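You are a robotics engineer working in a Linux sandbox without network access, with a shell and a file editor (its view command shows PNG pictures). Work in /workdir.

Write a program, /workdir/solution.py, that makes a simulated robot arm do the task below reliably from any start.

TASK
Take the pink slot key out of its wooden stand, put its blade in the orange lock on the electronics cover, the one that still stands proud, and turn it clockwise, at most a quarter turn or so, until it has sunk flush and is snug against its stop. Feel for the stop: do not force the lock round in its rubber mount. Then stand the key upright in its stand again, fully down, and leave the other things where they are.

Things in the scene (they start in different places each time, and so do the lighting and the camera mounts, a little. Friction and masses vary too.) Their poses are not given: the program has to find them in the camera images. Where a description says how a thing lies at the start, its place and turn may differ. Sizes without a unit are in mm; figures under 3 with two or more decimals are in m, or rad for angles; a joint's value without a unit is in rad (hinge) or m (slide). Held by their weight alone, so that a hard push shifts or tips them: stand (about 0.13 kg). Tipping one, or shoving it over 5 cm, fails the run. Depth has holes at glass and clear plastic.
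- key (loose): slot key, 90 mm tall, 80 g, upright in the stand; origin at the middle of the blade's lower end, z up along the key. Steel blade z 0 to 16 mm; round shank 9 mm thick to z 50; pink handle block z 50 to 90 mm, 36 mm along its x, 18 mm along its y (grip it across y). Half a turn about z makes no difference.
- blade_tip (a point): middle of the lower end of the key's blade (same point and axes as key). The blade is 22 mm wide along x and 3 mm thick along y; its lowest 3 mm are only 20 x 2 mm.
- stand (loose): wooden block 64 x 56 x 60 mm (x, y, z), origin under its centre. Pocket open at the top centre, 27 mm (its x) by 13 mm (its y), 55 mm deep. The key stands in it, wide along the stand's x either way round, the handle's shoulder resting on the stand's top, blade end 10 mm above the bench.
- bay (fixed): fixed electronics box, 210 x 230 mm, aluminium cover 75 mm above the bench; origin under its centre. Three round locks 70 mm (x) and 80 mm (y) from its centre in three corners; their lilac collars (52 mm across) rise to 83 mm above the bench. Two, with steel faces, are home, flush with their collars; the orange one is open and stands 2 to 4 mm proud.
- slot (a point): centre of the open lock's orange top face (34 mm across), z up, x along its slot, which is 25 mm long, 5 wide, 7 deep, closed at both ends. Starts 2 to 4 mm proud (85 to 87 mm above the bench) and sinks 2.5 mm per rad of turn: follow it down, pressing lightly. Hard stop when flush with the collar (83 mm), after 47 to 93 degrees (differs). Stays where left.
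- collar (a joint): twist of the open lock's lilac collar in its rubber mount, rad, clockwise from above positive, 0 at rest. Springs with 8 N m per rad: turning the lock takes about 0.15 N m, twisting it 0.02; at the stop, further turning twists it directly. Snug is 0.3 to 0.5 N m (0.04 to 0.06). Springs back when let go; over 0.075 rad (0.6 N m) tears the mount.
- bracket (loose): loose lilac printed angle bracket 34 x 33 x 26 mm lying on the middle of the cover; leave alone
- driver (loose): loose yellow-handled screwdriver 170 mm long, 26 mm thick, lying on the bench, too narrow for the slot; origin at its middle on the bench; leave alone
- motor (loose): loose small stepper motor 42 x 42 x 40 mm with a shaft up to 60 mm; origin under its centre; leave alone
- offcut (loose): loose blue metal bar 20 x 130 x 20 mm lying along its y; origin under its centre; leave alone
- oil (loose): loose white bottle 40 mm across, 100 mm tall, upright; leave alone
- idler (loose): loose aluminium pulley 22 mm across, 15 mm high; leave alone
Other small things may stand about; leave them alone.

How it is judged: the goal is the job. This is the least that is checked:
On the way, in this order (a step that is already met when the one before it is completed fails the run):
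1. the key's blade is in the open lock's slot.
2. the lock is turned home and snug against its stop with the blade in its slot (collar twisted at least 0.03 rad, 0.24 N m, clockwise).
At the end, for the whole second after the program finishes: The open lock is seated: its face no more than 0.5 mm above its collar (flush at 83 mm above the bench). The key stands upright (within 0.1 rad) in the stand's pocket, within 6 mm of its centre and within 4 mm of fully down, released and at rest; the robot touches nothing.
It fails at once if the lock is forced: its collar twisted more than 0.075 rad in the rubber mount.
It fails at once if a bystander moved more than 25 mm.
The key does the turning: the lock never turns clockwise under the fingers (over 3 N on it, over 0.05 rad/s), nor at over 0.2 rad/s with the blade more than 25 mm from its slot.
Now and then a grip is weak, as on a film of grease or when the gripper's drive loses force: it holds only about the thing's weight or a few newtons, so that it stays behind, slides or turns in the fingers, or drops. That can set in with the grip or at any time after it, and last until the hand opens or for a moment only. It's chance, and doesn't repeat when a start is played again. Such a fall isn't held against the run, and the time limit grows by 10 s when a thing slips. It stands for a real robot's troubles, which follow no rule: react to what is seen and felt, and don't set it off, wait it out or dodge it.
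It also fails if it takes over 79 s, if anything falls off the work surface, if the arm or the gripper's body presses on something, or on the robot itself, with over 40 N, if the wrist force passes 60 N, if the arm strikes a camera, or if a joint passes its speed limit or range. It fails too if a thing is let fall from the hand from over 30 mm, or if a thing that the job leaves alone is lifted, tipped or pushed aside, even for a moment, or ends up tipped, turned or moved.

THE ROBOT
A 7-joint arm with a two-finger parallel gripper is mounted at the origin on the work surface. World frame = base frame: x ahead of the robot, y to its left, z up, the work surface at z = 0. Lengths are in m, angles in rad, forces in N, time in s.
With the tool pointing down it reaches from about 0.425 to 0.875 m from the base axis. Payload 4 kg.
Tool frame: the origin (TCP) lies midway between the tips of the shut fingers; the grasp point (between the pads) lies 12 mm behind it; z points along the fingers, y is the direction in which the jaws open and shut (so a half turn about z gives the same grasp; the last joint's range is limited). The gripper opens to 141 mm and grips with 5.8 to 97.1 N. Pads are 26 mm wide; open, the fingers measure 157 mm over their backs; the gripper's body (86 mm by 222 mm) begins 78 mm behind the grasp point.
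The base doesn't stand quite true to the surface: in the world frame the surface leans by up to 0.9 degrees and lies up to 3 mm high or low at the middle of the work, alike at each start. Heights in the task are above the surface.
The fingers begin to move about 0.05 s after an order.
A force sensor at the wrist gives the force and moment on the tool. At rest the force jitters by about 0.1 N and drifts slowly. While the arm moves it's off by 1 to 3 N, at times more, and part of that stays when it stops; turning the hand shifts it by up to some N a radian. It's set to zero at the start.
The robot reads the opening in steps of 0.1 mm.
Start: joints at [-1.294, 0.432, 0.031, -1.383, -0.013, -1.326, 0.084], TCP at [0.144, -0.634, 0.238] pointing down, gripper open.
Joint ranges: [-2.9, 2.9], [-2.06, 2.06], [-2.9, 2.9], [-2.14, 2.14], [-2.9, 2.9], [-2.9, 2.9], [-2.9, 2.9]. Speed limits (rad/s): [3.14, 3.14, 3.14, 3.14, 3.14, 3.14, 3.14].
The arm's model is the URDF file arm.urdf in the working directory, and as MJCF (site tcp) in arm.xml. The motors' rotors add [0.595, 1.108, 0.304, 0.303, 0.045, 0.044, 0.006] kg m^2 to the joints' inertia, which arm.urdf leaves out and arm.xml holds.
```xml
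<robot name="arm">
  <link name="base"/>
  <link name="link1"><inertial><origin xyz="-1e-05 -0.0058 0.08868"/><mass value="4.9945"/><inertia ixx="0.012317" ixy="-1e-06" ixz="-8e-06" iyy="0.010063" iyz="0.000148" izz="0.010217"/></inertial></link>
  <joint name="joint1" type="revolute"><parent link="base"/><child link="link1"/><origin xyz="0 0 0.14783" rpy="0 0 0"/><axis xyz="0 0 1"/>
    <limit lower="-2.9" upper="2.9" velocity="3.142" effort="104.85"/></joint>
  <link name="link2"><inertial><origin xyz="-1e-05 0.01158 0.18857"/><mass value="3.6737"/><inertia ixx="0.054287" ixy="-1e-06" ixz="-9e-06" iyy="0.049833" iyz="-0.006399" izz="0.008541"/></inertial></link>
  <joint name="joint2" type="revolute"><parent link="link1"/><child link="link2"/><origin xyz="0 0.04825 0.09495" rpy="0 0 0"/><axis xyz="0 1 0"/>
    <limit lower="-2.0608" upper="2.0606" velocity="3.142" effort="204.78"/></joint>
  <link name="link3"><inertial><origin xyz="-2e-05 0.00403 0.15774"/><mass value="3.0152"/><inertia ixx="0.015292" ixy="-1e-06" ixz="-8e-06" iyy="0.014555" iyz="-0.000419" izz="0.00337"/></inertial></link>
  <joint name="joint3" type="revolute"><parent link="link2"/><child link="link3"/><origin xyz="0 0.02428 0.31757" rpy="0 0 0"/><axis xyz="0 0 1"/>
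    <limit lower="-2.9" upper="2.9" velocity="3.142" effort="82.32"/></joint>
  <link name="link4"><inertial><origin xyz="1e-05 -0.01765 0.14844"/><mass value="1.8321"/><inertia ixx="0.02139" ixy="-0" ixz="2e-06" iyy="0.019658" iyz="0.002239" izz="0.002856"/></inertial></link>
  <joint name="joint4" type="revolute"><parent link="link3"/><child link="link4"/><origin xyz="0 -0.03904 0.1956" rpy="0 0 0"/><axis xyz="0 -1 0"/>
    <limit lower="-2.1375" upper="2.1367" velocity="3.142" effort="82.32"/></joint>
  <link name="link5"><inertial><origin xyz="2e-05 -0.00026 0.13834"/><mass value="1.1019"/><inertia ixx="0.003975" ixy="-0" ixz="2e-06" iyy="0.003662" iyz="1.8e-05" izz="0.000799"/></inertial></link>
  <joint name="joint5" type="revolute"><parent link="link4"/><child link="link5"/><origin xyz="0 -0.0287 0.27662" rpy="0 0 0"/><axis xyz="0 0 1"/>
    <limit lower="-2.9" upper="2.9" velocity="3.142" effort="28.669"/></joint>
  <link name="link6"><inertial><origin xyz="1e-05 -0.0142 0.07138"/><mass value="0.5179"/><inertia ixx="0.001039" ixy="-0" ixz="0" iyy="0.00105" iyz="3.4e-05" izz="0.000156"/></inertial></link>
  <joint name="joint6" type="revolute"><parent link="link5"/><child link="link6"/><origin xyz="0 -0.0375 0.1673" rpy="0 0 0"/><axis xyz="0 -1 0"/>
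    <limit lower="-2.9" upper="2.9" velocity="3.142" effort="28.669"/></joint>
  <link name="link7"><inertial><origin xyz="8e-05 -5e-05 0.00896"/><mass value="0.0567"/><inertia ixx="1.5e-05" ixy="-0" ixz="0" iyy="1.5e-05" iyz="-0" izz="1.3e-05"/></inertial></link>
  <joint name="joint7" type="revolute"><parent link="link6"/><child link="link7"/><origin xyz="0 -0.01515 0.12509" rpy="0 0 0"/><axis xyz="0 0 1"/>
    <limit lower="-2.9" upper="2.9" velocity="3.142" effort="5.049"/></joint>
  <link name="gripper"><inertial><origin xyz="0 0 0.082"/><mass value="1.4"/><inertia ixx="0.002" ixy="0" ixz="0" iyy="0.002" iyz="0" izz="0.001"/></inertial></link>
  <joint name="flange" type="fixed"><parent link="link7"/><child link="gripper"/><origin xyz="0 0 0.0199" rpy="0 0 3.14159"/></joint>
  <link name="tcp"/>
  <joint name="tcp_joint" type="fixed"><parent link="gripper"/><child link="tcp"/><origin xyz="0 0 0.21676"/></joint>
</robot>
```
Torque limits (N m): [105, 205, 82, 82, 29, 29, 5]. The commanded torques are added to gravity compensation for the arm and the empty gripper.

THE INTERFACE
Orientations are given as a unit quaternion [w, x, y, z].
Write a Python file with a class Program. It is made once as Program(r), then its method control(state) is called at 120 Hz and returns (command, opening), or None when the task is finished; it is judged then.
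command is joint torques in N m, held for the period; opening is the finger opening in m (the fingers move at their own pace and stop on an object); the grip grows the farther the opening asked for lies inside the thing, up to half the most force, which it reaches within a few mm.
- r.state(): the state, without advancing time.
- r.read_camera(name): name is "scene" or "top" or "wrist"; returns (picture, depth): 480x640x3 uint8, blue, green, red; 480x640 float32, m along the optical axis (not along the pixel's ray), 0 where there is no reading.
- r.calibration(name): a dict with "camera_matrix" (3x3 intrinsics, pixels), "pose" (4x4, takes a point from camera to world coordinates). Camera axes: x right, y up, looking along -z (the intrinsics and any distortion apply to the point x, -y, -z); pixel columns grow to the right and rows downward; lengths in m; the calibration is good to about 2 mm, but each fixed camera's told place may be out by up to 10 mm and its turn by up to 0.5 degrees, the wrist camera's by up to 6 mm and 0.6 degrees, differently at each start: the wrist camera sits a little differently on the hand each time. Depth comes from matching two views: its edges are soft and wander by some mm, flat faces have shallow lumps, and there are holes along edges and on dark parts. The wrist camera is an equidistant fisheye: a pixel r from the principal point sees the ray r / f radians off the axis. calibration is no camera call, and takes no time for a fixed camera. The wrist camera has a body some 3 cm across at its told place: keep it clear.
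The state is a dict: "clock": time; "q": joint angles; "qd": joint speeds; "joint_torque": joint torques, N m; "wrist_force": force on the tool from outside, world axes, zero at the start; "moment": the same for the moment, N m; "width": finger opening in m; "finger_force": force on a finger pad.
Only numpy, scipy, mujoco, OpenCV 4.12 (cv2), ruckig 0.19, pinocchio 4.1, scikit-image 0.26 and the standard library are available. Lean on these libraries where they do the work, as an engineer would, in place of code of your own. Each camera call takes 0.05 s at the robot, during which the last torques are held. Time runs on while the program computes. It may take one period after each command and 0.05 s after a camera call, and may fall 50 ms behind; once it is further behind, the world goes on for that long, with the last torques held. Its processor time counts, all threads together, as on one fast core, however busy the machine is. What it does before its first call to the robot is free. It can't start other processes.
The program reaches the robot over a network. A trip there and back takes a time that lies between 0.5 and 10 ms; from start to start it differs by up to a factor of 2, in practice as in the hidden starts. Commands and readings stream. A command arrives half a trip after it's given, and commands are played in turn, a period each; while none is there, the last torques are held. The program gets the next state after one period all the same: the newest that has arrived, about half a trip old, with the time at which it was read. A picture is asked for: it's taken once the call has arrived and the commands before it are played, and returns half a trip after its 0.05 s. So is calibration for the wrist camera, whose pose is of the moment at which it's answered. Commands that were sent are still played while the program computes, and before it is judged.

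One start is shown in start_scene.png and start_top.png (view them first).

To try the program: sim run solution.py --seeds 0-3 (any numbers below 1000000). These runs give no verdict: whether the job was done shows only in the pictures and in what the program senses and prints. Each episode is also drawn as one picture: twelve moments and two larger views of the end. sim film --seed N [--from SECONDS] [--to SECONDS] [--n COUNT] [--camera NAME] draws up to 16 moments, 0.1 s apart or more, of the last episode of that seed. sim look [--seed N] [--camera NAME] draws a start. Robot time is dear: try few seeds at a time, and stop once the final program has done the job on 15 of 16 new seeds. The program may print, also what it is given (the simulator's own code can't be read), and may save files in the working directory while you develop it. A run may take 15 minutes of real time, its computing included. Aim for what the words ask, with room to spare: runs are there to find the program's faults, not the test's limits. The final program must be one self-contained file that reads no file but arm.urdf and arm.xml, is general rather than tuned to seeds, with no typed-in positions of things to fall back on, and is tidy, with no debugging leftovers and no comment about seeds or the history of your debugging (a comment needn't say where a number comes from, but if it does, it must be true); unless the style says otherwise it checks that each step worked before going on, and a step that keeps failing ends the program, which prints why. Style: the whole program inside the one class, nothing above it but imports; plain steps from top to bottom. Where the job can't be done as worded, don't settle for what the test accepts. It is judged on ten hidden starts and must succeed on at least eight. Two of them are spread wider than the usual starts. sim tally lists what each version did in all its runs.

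View /workdir/start_scene.png

View /workdir/start_top.png

```bash
cd /workdir; ls -la; cat arm.xml; sim --help; nproc; python -V
```

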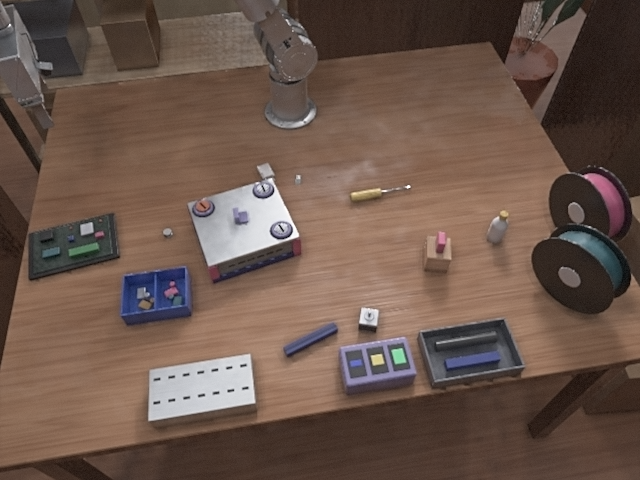

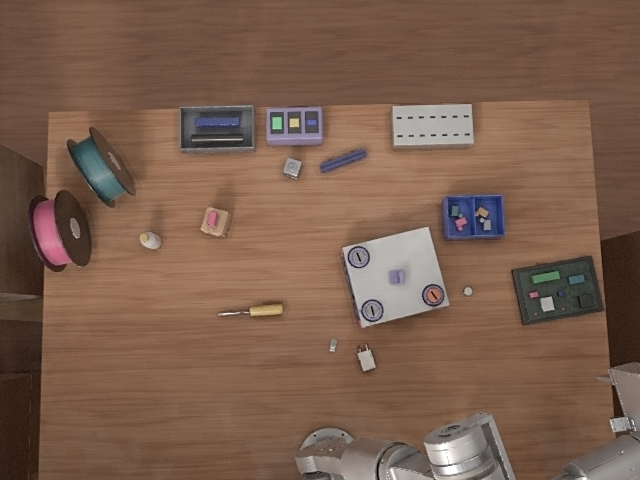

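```text
total 796
drwxr-xr-x  3 agent agent   4096 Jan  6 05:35 .
drwxr-xr-x 23 root  root    4096 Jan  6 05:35 ..
-rw-r--r--  1 agent agent   3473 Jan  1  1970 arm.urdf
-rw-r--r--  1 agent agent   2415 Jan  1  1970 arm.xml
drwxr-xr-x  2 agent agent   4096 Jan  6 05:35 pics
-rw-r--r--  1 agent agent 409344 Jan  1  1970 start_scene.png
-rw-r--r--  1 agent agent 381829 Jan  1  1970 start_top.png
<mujoco model="arm">
  <compiler angle="radian" eulerseq="XYZ"/>
  <worldbody>
    <body name="link1" pos="0 0 0.14783" euler="0 0 0">
      <joint name="joint1" axis="0 0 1" range="-2.9 2.9" armature="0.595"/>
      <inertial pos="-1e-05 -0.0058 0.08868" mass="4.9945" fullinertia="0.012317 0.010063 0.010217 -1e-06 -8e-06 0.000148"/>
      <body name="link2" pos="0 0.04825 0.09495" euler="0 0 0">
        <joint name="joint2" axis="0 1 0" range="-2.0608 2.0606" armature="1.11"/>
        <inertial pos="-1e-05 0.01158 0.18857" mass="3.6737" fullinertia="0.054287 0.049833 0.008541 -1e-06 -9e-06 -0.006399"/>
        <body name="link3" pos="0 0.02428 0.31757" euler="0 0 0">
          <joint name="joint3" axis="0 0 1" range="-2.9 2.9" armature="0.304"/>
          <inertial pos="-2e-05 0.00403 0.15774" mass="3.0152" fullinertia="0.015292 0.014555 0.00337 -1e-06 -8e-06 -0.000419"/>
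          <body name="link4" pos="0 -0.03904 0.1956" euler="0 0 0">
            <joint name="joint4" axis="0 -1 0" range="-2.1375 2.1367" armature="0.303"/>
            <inertial pos="1e-05 -0.01765 0.14844" mass="1.8321" fullinertia="0.02139 0.019658 0.002856 -0 2e-06 0.002239"/>
            <body name="link5" pos="0 -0.0287 0.27662" euler="0 0 0">
              <joint name="joint5" axis="0 0 1" range="-2.9 2.9" armature="0.0449"/>
              <inertial pos="2e-05 -0.00026 0.13834" mass="1.1019" fullinertia="0.003975 0.003662 0.000799 -0 2e-06 1.8e-05"/>
              <body name="link6" pos="0 -0.0375 0.1673" euler="0 0 0">
                <joint name="joint6" axis="0 -1 0" range="-2.9 2.9" armature="0.0439"/>
                <inertial pos="1e-05 -0.0142 0.07138" mass="0.5179" fullinertia="0.001039 0.00105 0.000156 -0 0 3.4e-05"/>
                <body name="link7" pos="0 -0.01515 0.12509" euler="0 0 0">
                  <joint name="joint7" axis="0 0 1" range="-2.9 2.9" armature="0.00638"/>
                  <inertial pos="8e-05 -5e-05 0.00896" mass="0.0567" fullinertia="1.5e-05 1.5e-05 1.3e-05 -0 0 -0"/>
                  <body name="gripper" pos="0 0 0.0199" euler="0 0 3.14159">
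                    <inertial pos="0 0 0.082" mass="1.4" diaginertia="0.002 0.002 0.001"/>
                    <site name="tcp" pos="0 0 0.21676"/>
                  </body>
                </body>
              </body>
            </body>
          </body>
        </body>
      </body>
    </body>
  </worldbody>
</mujoco>usage: sim [-h] {run,look,film,tally} ...

positional arguments:
  {run,look,film,tally}

options:
  -h, --help            show this help message and exit
4
Python 3.13.15
```

```bash
cd /workdir; for c in run look film tally; do sim $c --help; done; sim look --seed 1 --camera wrist; sim look --seed 1 --camera top; ls pics
```

```text
usage: sim run [-h] [--seeds SEEDS] [--film] program

positional arguments:
  program

options:
  -h, --help     show this help message and exit
  --seeds SEEDS
  --film
usage: sim look [-h] [--seed SEED] [--camera CAMERA]

options:
  -h, --help       show this help message and exit
  --seed SEED
  --camera CAMERA
usage: sim film [-h] [--seed SEED] [--from START] [--to STOP] [--n N]
                [--camera CAMERA]

options:
  -h, --help       show this help message and exit
  --seed SEED
  --from START
  --to STOP
  --n N
  --camera CAMERA
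usage: sim tally [-h] [program]

positional arguments:
  program

options:
  -h, --help  show this help message and exit
picture: /workdir/pics/look_1.png
picture: /workdir/pics/look_2.png
look_1.png
look_2.png
```

View /workdir/pics/look_1.png

View /workdir/pics/look_2.png

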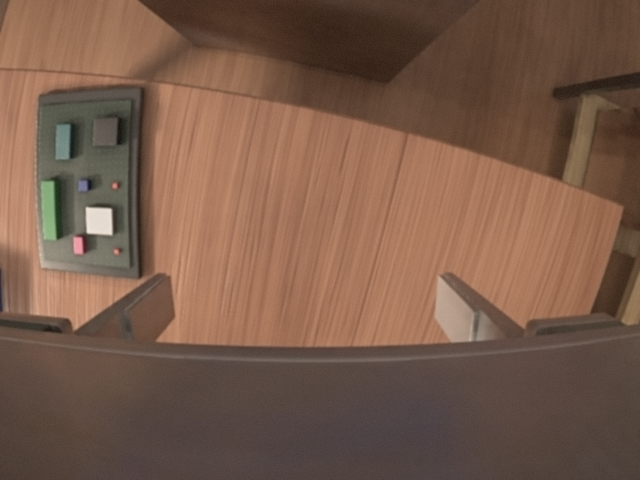

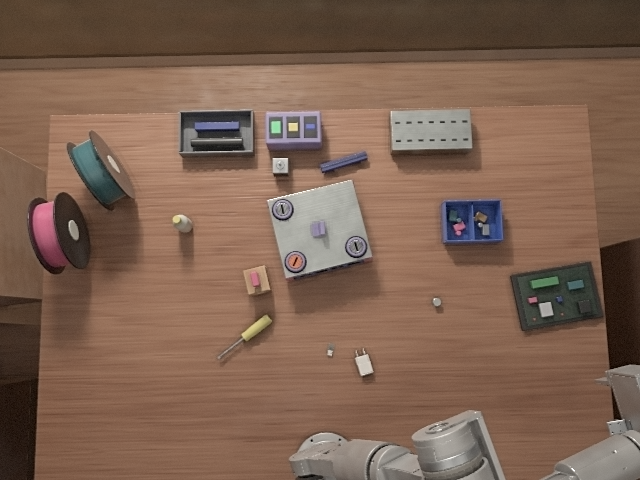

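```bash
cd /workdir; mkdir -p dev data; cat > dev/dump.py <<'E'
import numpy as np, pickle, time, os
class Program:
    def __init__(s,r):
        s.r=r; d={}
        d['state']=r.state()
        for n in ['top','scene','wrist']:
            d[n]=r.read_camera(n)+(r.calibration(n),)
        print(d['state'], r.state()); print([d[n][2] for n in ['top','scene','wrist']])
        k=len([f for f in os.listdir('/workdir/data') if f.startswith('s_')])
        pickle.dump(d,open('/workdir/data/s_%d.pkl'%(time.time_ns()%10**13),'wb'))
    def control(s,st): return None
E
sim run dev/dump.py --seeds 0-5 | head -120; ls data
```

```text
seed 0: ran (1.46 s)
  peaks (forces smoothed over 0.04 s; joint_speed as a share of its limit): {'wrist_N': 2.37, 'joint_speed': 0.01}
  printed:
    {'clock': 0.0, 'q': array([-1.29171485,  0.43769479,  0.03416752, -1.38835437, -0.00987143,
           -1.32345858,  0.08600788]), 'qd': array([-1.24569345e-03, -5.14048573e-04, -1.02765244e-03, -4.81994024e-05,
            5.77700846e-04,  1.91812237e-03,  1.93523784e-04]), 'joint_torque': array([ -0.22366431, -33.89432472,  -2.10792928,  14.63667034,
            -1.17321426,  -0.12840939,   0.05314716]), 'wrist_force': array([0., 0., 0.]), 'moment': array([-0.00274113, -0.00177306, -0.00412309]), 'finger_force': 0.0, 'width': 0.14056} {'clock': 0.1583, 'q': array([-1.29273218,  0.43733742,  0.03411542, -1.38806788, -0.00995275,
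           -1.32344741,  0.08599808]), 'qd': array([ 0.00022766,  0.00012123,  0.00074957,  0.00025913, -0.00044413,
           -0.00046537,  0.00079098]), 'joint_torque': array([-2.02822185e-01, -3.47812851e+01, -1.51017681e+00,  1.51879495e+01,
           -9.92397235e-01,  3.31289331e-03,  8.25429292e-02]), 'wrist_force': array([-0.36035452, -0.12351135,  1.56750522]), 'moment': array([-0.02462855,  0.01413309, -0.00058742]), 'finger_force': 0.0, 'width': 0.14056}
    [{'camera_matrix': array([[585.97384154,   0.        , 326.29953913],
           [  0.        , 585.97384154, 244.62269973],
           [  0.        ,   0.        ,   1.        ]]), 'pose': array([[-1.01823847e-02,  9.91808439e-01, -1.27327685e-01,
             3.72008923e-01],
           [-9.99947709e-01, -9.97876790e-03,  2.23695271e-03,
            -1.47747914e-02],
           [ 9.48055169e-04,  1.27343804e-01,  9.91858184e-01,
             1.54634292e+00],
           [ 0.00000000e+00,  0.00000000e+00,  0.00000000e+00,
             1.00000000e+00]])}, {'camera_matrix': array([[531.53921389,   0.        , 318.85962727],
           [  0.        , 531.53921389, 235.99921616],
           [  0.        ,   0.        ,   1.        ]]), 'pose': array([[ 0.12789566, -0.81127641,  0.57050266,  1.27115759],
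           [ 0.99175748,  0.10012968, -0.07994464, -0.10275583],
           [ 0.00773295,  0.57602485,  0.8173956 ,  1.12521426],
           [ 0.        ,  0.        ,  0.        ,  1.        ]])}, {'camera_matrix': array([[403.6380637 ,   0.        , 318.66052346],
           [  0.        , 403.6380637 , 244.72603139],
           [  0.        ,   0.        ,   1.        ]]), 'pose': array([[-0.97455737,  0.21906272,  0.04742847,  0.15855181],
           [-0.22409842, -0.94833278, -0.22459927, -0.7016676 ],
           [-0.00422336, -0.22951352,  0.97329631,  0.42822042],
           [ 0.        ,  0.        ,  0.        ,  1.        ]])}]
seed 1: ran (1.46 s)
  peaks (forces smoothed over 0.04 s; joint_speed as a share of its limit): {'wrist_N': 2.37, 'joint_speed': 0.01}
  printed:
    {'clock': 0.0, 'q': array([-1.29171056,  0.43769872,  0.03416154, -1.38835864, -0.00987022,
           -1.32344724,  0.0859994 ]), 'qd': array([-1.06476546e-03, -5.45562471e-05,  1.33290465e-03,  1.02216174e-03,
            7.33010656e-04,  9.78964825e-04,  5.47994704e-04]), 'joint_torque': array([ -0.21590744, -33.8366062 ,  -2.08018188,  14.70537779,
            -1.12179932,  -0.10624143,   0.05224345]), 'wrist_force': array([0., 0., 0.]), 'moment': array([ 0.00406871, -0.00930901,  0.00275417]), 'finger_force': 0.0, 'width': 0.14056} {'clock': 0.1583, 'q': array([-1.29273464,  0.43733044,  0.03411017, -1.38806873, -0.00995181,
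           -1.32344334,  0.08600174]), 'qd': array([-0.0012486 , -0.00104532, -0.00014787, -0.00084324,  0.00071885,
           -0.00085696, -0.00014027]), 'joint_torque': array([-2.10137840e-01, -3.46717067e+01, -1.52742086e+00,  1.52295804e+01,
           -9.84086031e-01, -7.67227690e-02,  2.83800574e-02]), 'wrist_force': array([-0.17367634,  0.27704534,  1.92074856]), 'moment': array([-0.01930883,  0.01220524,  0.00477601]), 'finger_force': 0.0, 'width': 0.14056}
    [{'camera_matrix': array([[585.97384154,   0.        , 326.29953913],
           [  0.        , 585.97384154, 244.62269973],
           [  0.        ,   0.        ,   1.        ]]), 'pose': array([[-0.01985758,  0.99070871, -0.13454342,  0.34946041],
           [-0.99977944, -0.02059674, -0.00410409, -0.00268772],
           [-0.00683711,  0.13443225,  0.9908992 ,  1.5641028 ],
           [ 0.        ,  0.        ,  0.        ,  1.        ]])}, {'camera_matrix': array([[531.53921389,   0.        , 318.85962727],
           [  0.        , 531.53921389, 235.99921616],
           [  0.        ,   0.        ,   1.        ]]), 'pose': array([[ 0.16327543, -0.79866673,  0.57919995,  1.27590729],
           [ 0.98653708,  0.12666108, -0.10344834, -0.12301206],
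           [ 0.00925866,  0.5882928 ,  0.80859499,  1.08303887],
           [ 0.        ,  0.        ,  0.        ,  1.        ]])}, {'camera_matrix': array([[403.6380637 ,   0.        , 318.66052346],
           [  0.        , 403.6380637 , 244.72603139],
           [  0.        ,   0.        ,   1.        ]]), 'pose': array([[-0.97455737,  0.21906272,  0.04742847,  0.15855766],
           [-0.22409842, -0.94833278, -0.22459927, -0.7016669 ],
           [-0.00422336, -0.22951352,  0.97329631,  0.42821932],
           [ 0.        ,  0.        ,  0.        ,  1.        ]])}]
seed 2: ran (1.46 s)
  peaks (forces smoothed over 0.04 s; joint_speed as a share of its limit): {'wrist_N': 2.37, 'joint_speed': 0.01}
  printed:
    {'clock': 0.0, 'q': array([-1.29170479,  0.43769887,  0.0341643 , -1.38835477, -0.00987488,
           -1.3234438 ,  0.08600226]), 'qd': array([ 0.00076285,  0.0004391 ,  0.00073851, -0.00095021,  0.00058027,
            0.00034765,  0.00016554]), 'joint_torque': array([-2.24705577e-01, -3.38895853e+01, -2.16644679e+00,  1.46360408e+01,
           -1.15740165e+00, -1.24492118e-01, -9.28455260e-03]), 'wrist_force': array([0., 0., 0.]), 'moment': array([ 0.00102469,  0.00534587, -0.00291156]), 'finger_force': 0.0, 'width': 0.14056} {'clock': 0.1583, 'q': array([-1.29273633,  0.43733295,  0.0341136 , -1.38807046, -0.00995528,
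           -1.32344075,  0.08599933]), 'qd': array([ 5.09811290e-05, -1.09290380e-03, -1.13539171e-03, -1.19748856e-03,
           -6.66204998e-04,  1.41018626e-04,  5.28294550e-04]), 'joint_torque': array([ -0.13646841, -34.64287933,  -1.53445163,  15.22580656,
            -0.93927012,  -0.09878368,  -0.06877755]), 'wrist_force': array([-0.22919348, -0.21126331,  1.49091087]), 'moment': array([-0.0190874 ,  0.01491959,  0.01144139]), 'finger_force': 0.0, 'width': 0.14056}
    [{'camera_matrix': array([[585.97384154,   0.        , 326.29953913],
           [  0.        , 585.97384154, 244.62269973],
           [  0.        ,   0.        ,   1.        ]]), 'pose': array([[ 0.013775  ,  0.9909312 , -0.13366226,  0.36434383],
           [-0.99969868,  0.01636474,  0.018296  ,  0.01235718],
           [ 0.02031742,  0.13336995,  0.99085804,  1.57395713],
           [ 0.        ,  0.        ,  0.        ,  1.        ]])}, {'camera_matrix': array([[531.53921389,   0.        , 318.85962727],
           [  0.        , 531.53921389, 235.99921616],
           [  0.        ,   0.        ,   1.        ]]), 'pose': array([[ 0.12320558, -0.80933609,  0.57427823,  1.28928126],
           [ 0.99234551,  0.10538224, -0.06438143, -0.09338066],
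           [-0.00841252,  0.57781457,  0.81612471,  1.10711198],
           [ 0.        ,  0.        ,  0.        ,  1.        ]])}, {'camera_matrix': array([[403.6380637 ,   0.        , 318.66052346],
           [  0.        , 403.6380637 , 244.72603139],
           [  0.        ,   0.        ,   1.        ]]), 'pose': array([[-0.97455737,  0.21906272,  0.04742847,  0.15855989],
           [-0.22409842, -0.94833278, -0.22459927, -0.70166454],
           [-0.00422336, -0.22951352,  0.97329631,  0.42821996],
           [ 0.        ,  0.        ,  0.        ,  1.        ]])}]
seed 3: ran (1.46 s)
  peaks (forces smoothed over 0.04 s; joint_speed as a share of its limit): {'wrist_N': 2.37, 'joint_speed': 0.01}
  printed:
    {'clock': 0.0, 'q': array([-1.29170895,  0.4376981 ,  0.03416002, -1.38835526, -0.00986444,
           -1.32344949,  0.08600361]), 'qd': array([ 1.17017159e-04,  6.83289230e-04, -2.47134521e-04, -6.62132502e-04,
           -1.91589498e-05, -7.13014371e-04,  4.18567600e-06]), 'joint_torque': array([ -0.16610622, -33.86493746,  -2.13631258,  14.58332916,
            -1.15890223,  -0.09099083,   0.06428955]), 'wrist_force': array([0., 0., 0.]), 'moment': array([-0.0027079 , -0.00376447, -0.00575653]), 'finger_force': 0.0, 'width': 0.14056} {'clock': 0.1583, 'q': array([-1.29273037,  0.43733012,  0.03410423, -1.38807038, -0.0099497 ,
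           -1.32344813,  0.0860011 ]), 'qd': array([ 0.00040004, -0.00029871,  0.00030546, -0.00066083,  0.0006745 ,
            0.00019881, -0.00031473]), 'joint_torque': array([-1.54274457e-01, -3.47141508e+01, -1.55181563e+00,  1.52164376e+01,
           -9.59801437e-01, -4.74727591e-03, -9.20464395e-03]), 'wrist_force': array([-0.41121572, -0.04221221,  1.55895893]), 'moment': array([-0.01649574,  0.00844653,  0.00611215]), 'finger_force': 0.0, 'width': 0.14056}
    [{'camera_matrix': array([[585.97384154,   0.        , 326.29953913],
           [  0.        , 585.97384154, 244.62269973],
           [  0.        ,   0.        ,   1.        ]]), 'pose': array([[ 0.02348012,  0.99390494, -0.10771095,  0.37690756],
           [-0.999722  ,  0.02311226, -0.00466254, -0.00419202],
           [-0.00214468,  0.10779048,  0.99417132,  1.57409513],
           [ 0.        ,  0.        ,  0.        ,  1.        ]])}, {'camera_matrix': array([[531.53921389,   0.        , 318.85962727],
           [  0.        , 531.53921389, 235.99921616],
           [  0.        ,   0.        ,   1.        ]]), 'pose': array([[ 0.13014878, -0.80979862,  0.57209045,  1.28979824],
           [ 0.9914795 ,  0.10946865, -0.07060472, -0.10791762],
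           [-0.00545037,  0.57640507,  0.81714594,  1.10868296],
           [ 0.        ,  0.        ,  0.        ,  1.        ]])}, {'camera_matrix': array([[403.6380637 ,   0.        , 318.66052346],
           [  0.        , 403.6380637 , 244.72603139],
           [  0.        ,   0.        ,   1.        ]]), 'pose': array([[-0.97455737,  0.21906272,  0.04742847,  0.1585542 ],
           [-0.22409842, -0.94833278, -0.22459927, -0.70166826],
           [-0.00422336, -0.22951352,  0.97329631,  0.4282195 ],
           [ 0.        ,  0.        ,  0.        ,  1.        ]])}]
seed 4: ran (1.46 s)
  peaks (forces smoothed over 0.04 s; joint_speed as a share of its limit): {'wrist_N': 2.37, 'joint_speed': 0.01}
  printed:
    {'clock': 0.0, 'q': array([-1.29170955,  0.4376989 ,  0.03416309, -1.38835182, -0.00986932,
           -1.32344979,  0.08599431]), 'qd': array([-3.66152927e-04, -5.51067360e-04, -5.70985878e-04,  2.43601971e-04,
            4.55371648e-04, -2.08038537e-04,  9.77701424e-07]), 'joint_torque': array([-2.03992280e-01, -3.39362971e+01, -2.15740480e+00,  1.46466257e+01,
           -1.18515910e+00, -4.85068476e-02, -2.32668593e-02]), 'wrist_force': array([0., 0., 0.]), 'moment': array([ 0.01069228, -0.00767964,  0.01148228]), 'finger_force': 0.0, 'width': 0.14056} {'clock': 0.1583, 'q': array([-1.29273698,  0.43733566,  0.0341115 , -1.38806233, -0.00994944,
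           -1.32344553,  0.08599839]), 'qd': array([ 0.0004885 ,  0.00014503, -0.00013137,  0.00021579,  0.00045573,
           -0.00061967,  0.00029159]), 'joint_torque': array([-1.19358376e-01, -3.46535643e+01, -1.61978596e+00,  1.52369863e+01,
           -9.62142563e-01,  3.44108037e-03,  5.46757099e-02]), 'wrist_force': array([ 0.37079678, -0.47384487,  1.7862305 ]), 'moment': array([-0.01237829, -0.01044448, -0.00373884]), 'finger_force': 0.0, 'width': 0.14056}
    [{'camera_matrix': array([[585.97384154,   0.        , 326.29953913],
           [  0.        , 585.97384154, 244.62269973],
s_3743653878944.pkl
s_3744601917256.pkl
s_3744632393032.pkl
s_3744684892670.pkl
s_3748113172648.pkl
s_3748661429925.pkl
```

```bash
cd /workdir; cat > dev/v1.py <<'E'
import pickle,glob,cv2,numpy as np,mujoco
np.set_printoptions(precision=4,suppress=True)
fs=sorted(glob.glob('data/s_*.pkl'))
D=[pickle.load(open(f,'rb')) for f in fs]
cv2.imwrite('pics/a.png',np.vstack([np.hstack([d['top'][0] for d in D[i:i+3]]) for i in (0,3)]))
def cloud(im,dp,c):
    K=c['camera_matrix'];v,u=np.mgrid[:480,:640]
    p=np.stack([(u-K[0,2])/K[0,0]*dp,-(v-K[1,2])/K[1,1]*dp,-dp],-1)
    return p@c['pose'][:3,:3].T+c['pose'][:3,3]
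d=D[0]
ims=[]
for n in ['top','scene']:
    P=cloud(*d[n]); z=cv2.applyColorMap(np.clip((P[...,2]+.02)/.14*255,0,255).astype('u1'),cv2.COLORMAP_TURBO); z[d[n][1]==0]=0; ims.append(z)
w=cv2.applyColorMap(np.clip(d['wrist'][1]/.5*255,0,255).astype('u1'),cv2.COLORMAP_TURBO);w[d['wrist'][1]==0]=0
cv2.imwrite('pics/b.png',np.vstack([np.hstack(ims),np.hstack([w,d['wrist'][0]])]))
m=mujoco.MjModel.from_xml_path('arm.xml');x=mujoco.MjData(m);x.qpos[:]=[-1.29273218,0.43733742,0.03411542,-1.38806788,-0.00995275,-1.32344741,0.08599808];mujoco.mj_forward(m,x)
T=np.eye(4);T[:3,:3]=x.site_xmat[0].reshape(3,3);T[:3,3]=x.site_xpos[0];print(T,np.linalg.inv(T)@D[0]['wrist'][2]['pose'],x.qfrc_bias,sep='\n')
E
python dev/v1.py
```

View /workdir/pics/a.png

View /workdir/pics/b.png

```text
[[ 0.2236 -0.9747  0.0024  0.1478]
 [-0.9747 -0.2236  0.0082 -0.6317]
 [-0.0074 -0.0042 -1.      0.233 ]
 [ 0.      0.      0.      1.    ]]
[[ 0.0005  0.975   0.2223  0.0692]
 [ 1.     -0.0005 -0.0001  0.0044]
 [ 0.      0.2223 -0.975  -0.1958]
 [ 0.      0.      0.      1.    ]]
[  0.     -34.6335  -1.4464  15.2214  -0.9685  -0.025    0.    ]
```

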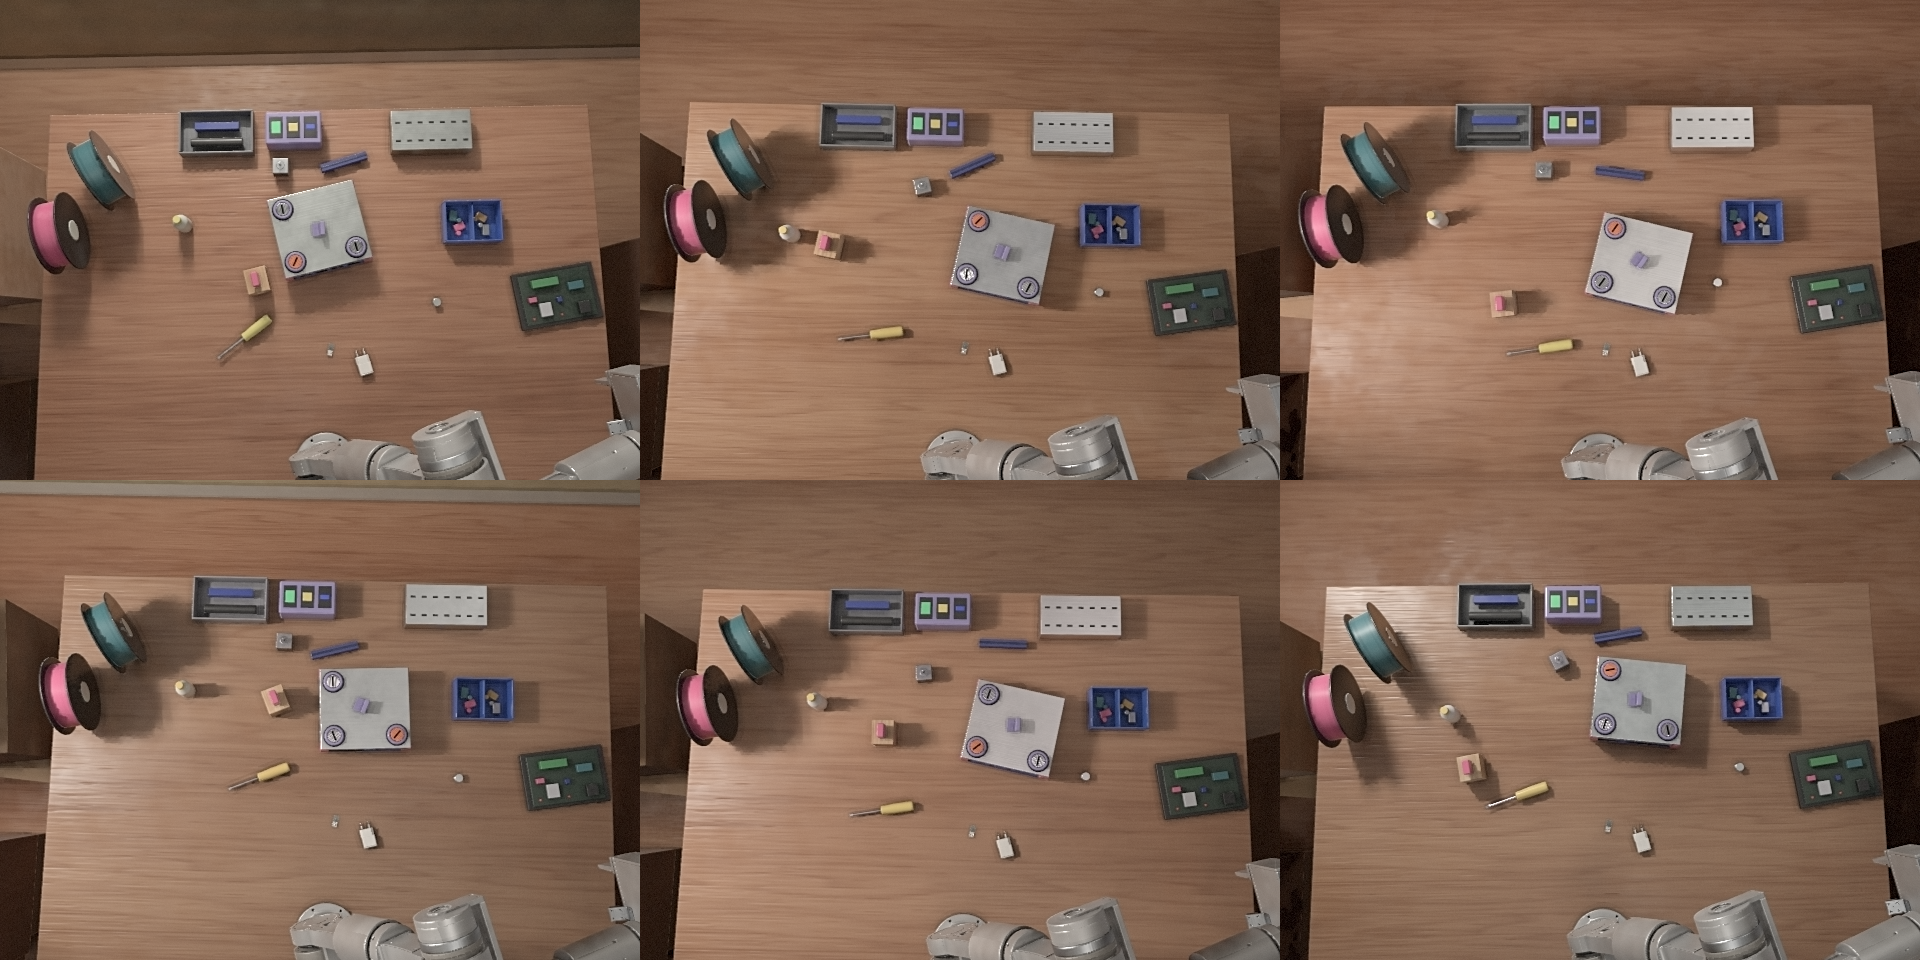

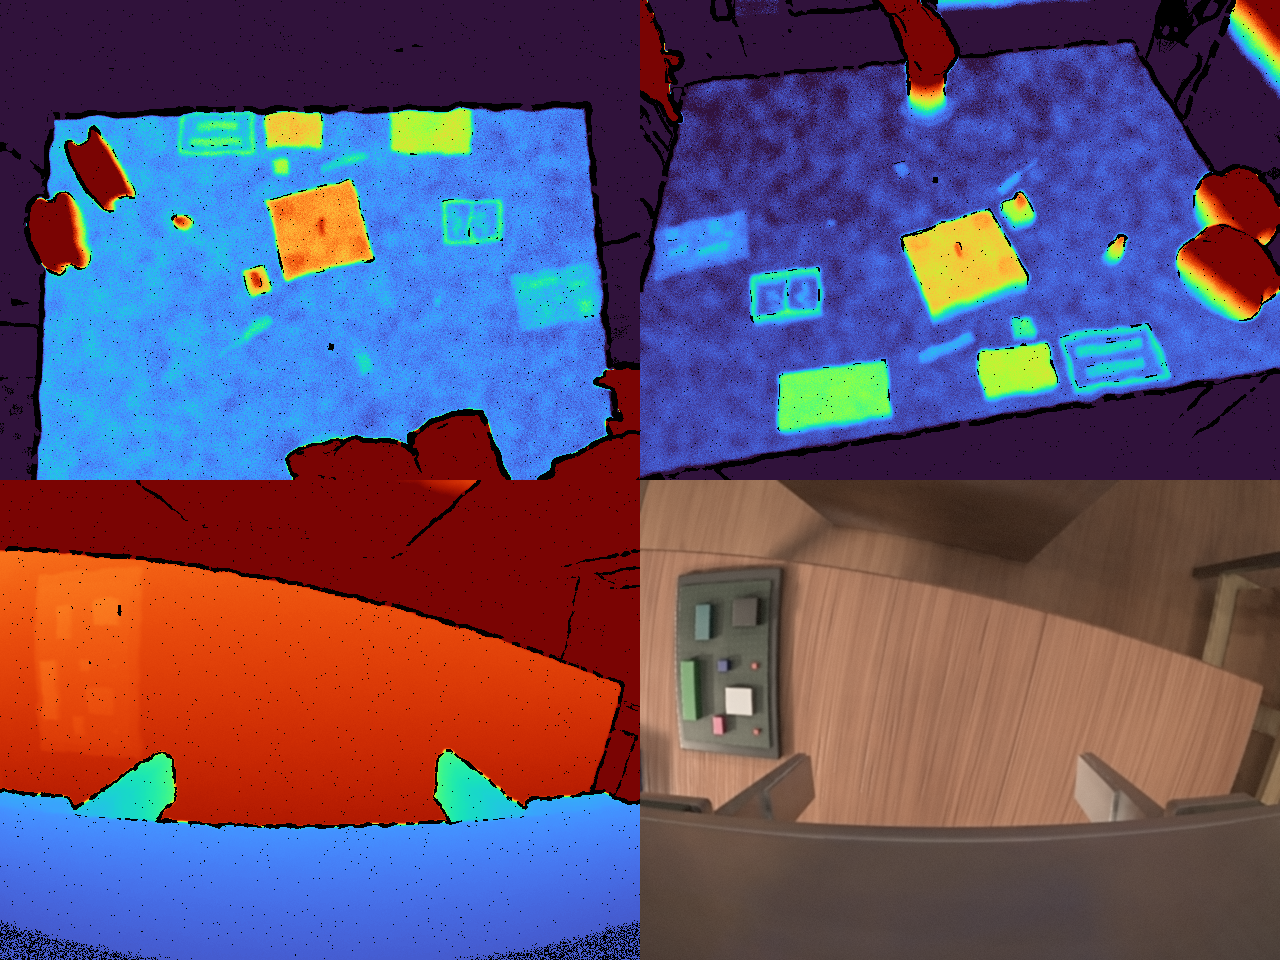

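```bash
cd /workdir; cat > dev/probe.py <<'E'
import numpy as np, pickle, time, os, mujoco, cv2
from scipy.spatial.transform import Rotation as Rot
DT=1/120
class Program:
    def __init__(s,r):
        s.r=r; s.m=mujoco.MjModel.from_xml_path('arm.xml'); s.d=mujoco.MjData(s.m)
        s.st=r.state(); s.qr=s.st['q'].copy(); s.vr=np.zeros(7); s.ar=np.zeros(7); s.I=np.zeros(7); s.op=0.05
        s.log=[]; s.pics=[]; s.g=s.job()
    def fk(s,q):
        s.d.qpos[:]=q; mujoco.mj_kinematics(s.m,s.d); mujoco.mj_comPos(s.m,s.d)
        J=np.zeros((6,7)); mujoco.mj_jacSite(s.m,s.d,J[:3],J[3:],0)
        return s.d.site_xpos[0].copy(), s.d.site_xmat[0].reshape(3,3).copy(), J
    def ik(s,p,R,q):
        q=q.copy()
        for i in range(60):
            a,A,J=s.fk(q); e=np.r_[p-a,Rot.from_matrix(R@A.T).as_rotvec(),-q[2]]
            dq=np.linalg.solve(np.vstack([J,np.eye(7)[2]]),e); q+=dq/max(1,np.abs(dq).max()/.3)
            if np.abs(dq).max()<1e-6: break
        return q
    def down(s,yaw): return Rot.from_euler('z',yaw).as_matrix()@np.diag([1.,-1,-1])
    def move(s,p,R,T):
        q0=s.qr.copy(); q1=s.ik(np.array(p),R,q0); n=int(T/DT); print(q1.round(2))
        for i in range(1,n+1):
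            u=i/n; s.qr=q0+(q1-q0)*(10*u**3-15*u**4+6*u**5); s.vr=(q1-q0)*30*u*u*(1-u)**2/T; s.ar=(q1-q0)*(60*u-180*u*u+120*u**3)/T/T
            yield
    def wait(s,T):
        for i in range(int(T/DT)): yield
    def snap(s):
        yield from s.wait(.5)
        q=s.st['q']; im,dp=s.r.read_camera('wrist'); c=s.r.calibration('wrist'); s.pics.append((im,dp,c,q,s.r.state(),s.qr.copy())); yield
    def job(s):
        im,dp=s.r.read_camera('top'); c=s.r.calibration('top'); s.top=(im,dp,c)
        K=c['camera_matrix'];v,u=np.mgrid[:480,:640]
        P=np.stack([(u-K[0,2])/K[0,0]*dp,-(v-K[1,2])/K[1,1]*dp,-dp],-1)@c['pose'][:3,:3].T+c['pose'][:3,3]
        h=cv2.cvtColor(im,cv2.COLOR_BGR2HSV); ok=(P[...,2]>.06)&(P[...,2]<.13)&(P[...,1]<.5)&(P[...,0]<.85)&(dp>0)
        key=np.median(P[ok&(h[...,0]>155)&(h[...,0]<176)&(h[...,1]>100)],0)
        mk=(ok&(h[...,0]<10)&(h[...,1]>130)&(np.linalg.norm(P-key,axis=-1)>.07))
        lock=np.median(P[mk],0); print(key,lock)
        yield
        for yaw,T,z,tilt in [(0,2.,.17,0),(1.3,1.2,.14,0),(-1.3,1.8,.14,0),(0,1.2,.14,.3),(0,1,.14,-.3),(0,1,.12,0)]:
            yield from s.move([*lock[:2],z],s.down(yaw)@Rot.from_euler('x',tilt).as_matrix(),T); yield from s.snap()
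        yield from s.move([*lock[:2],.2],s.down(0),.6)
        for yaw,T,z in [(0,1.5,.2),(0,.8,.14),(1.,1,.14)]:
            yield from s.move([*key[:2],z],s.down(yaw),T); yield from s.snap()
        s.op=0
        yield from s.snap()
        yield from s.move([*key[:2],.19],s.down(.5),4)
        pickle.dump((s.log,s.pics,s.top),open('/workdir/data/p_%d.pkl'%(time.time_ns()%10**13),'wb'))
    def control(s,st):
        s.st=st
        try: next(s.g)
        except StopIteration: return None
        s.d.qpos[:]=st['q']; s.d.qvel[:]=s.vr; mujoco.mj_forward(s.m,s.d); b=s.d.qfrc_bias.copy()
        s.d.qvel[:]=0; mujoco.mj_forward(s.m,s.d); g=s.d.qfrc_bias.copy()
        M=np.zeros((7,7))
        for i in range(7): mujoco.mj_mulM(s.m,s.d,M[i],np.eye(7)[i])
        e=s.qr-st['q']; w=18
        s.I+=M@e*w*w*4*DT
        tau=M@(s.ar+w*w*e+1.6*w*(s.vr-st['qd']))+b-g+s.I
        s.log.append(dict(st,qr=s.qr.copy(),vr=s.vr.copy(),ar=s.ar.copy(),tau=tau,g=g,M=M,c=b-g))
        return tau,s.op
E
sim run dev/probe.py --seeds 0; ls data
```

```text
seed 0: ran (23.17 s, 0.08 s of it while the program computed)
  peaks (forces smoothed over 0.04 s; joint_speed as a share of its limit): {'wrist_N': 4.15, 'joint_speed': 0.95}
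  printed:
    [0.41780448 0.24536355 0.10777974] [ 0.60108635 -0.03904037  0.09594207]
    [ 0.01  0.39  0.   -1.61 -0.   -1.14  0.01]
    [ 0.01  0.42  0.   -1.64 -0.   -1.08 -1.29]
    [ 0.01  0.42  0.   -1.64 -0.   -1.08  1.31]
    [-0.17  0.46  0.   -1.58  0.32 -1.17 -0.3 ]
    [ 0.19  0.44  0.   -1.69 -0.33 -1.09  0.35]
    [ 0.01  0.44  0.   -1.66  0.   -1.04  0.01]
    [ 0.01  0.37  0.   -1.57  0.   -1.2   0.01]
    [ 0.63  0.16  0.   -1.85 -0.   -1.13  0.63]
    [ 0.63  0.22  0.   -1.93 -0.   -0.99  0.63]
    [ 0.63  0.22  0.   -1.93  0.   -0.99 -0.37]
    [ 0.63  0.17  0.   -1.87  0.   -1.11  0.13]
seed 0 drawn, picture: /workdir/pics/film_7_0.png
1 run
p_3842938181688.pkl
s_3743653878944.pkl
s_3744601917256.pkl
s_3744632393032.pkl
s_3744684892670.pkl
s_3748113172648.pkl
s_3748661429925.pkl
```

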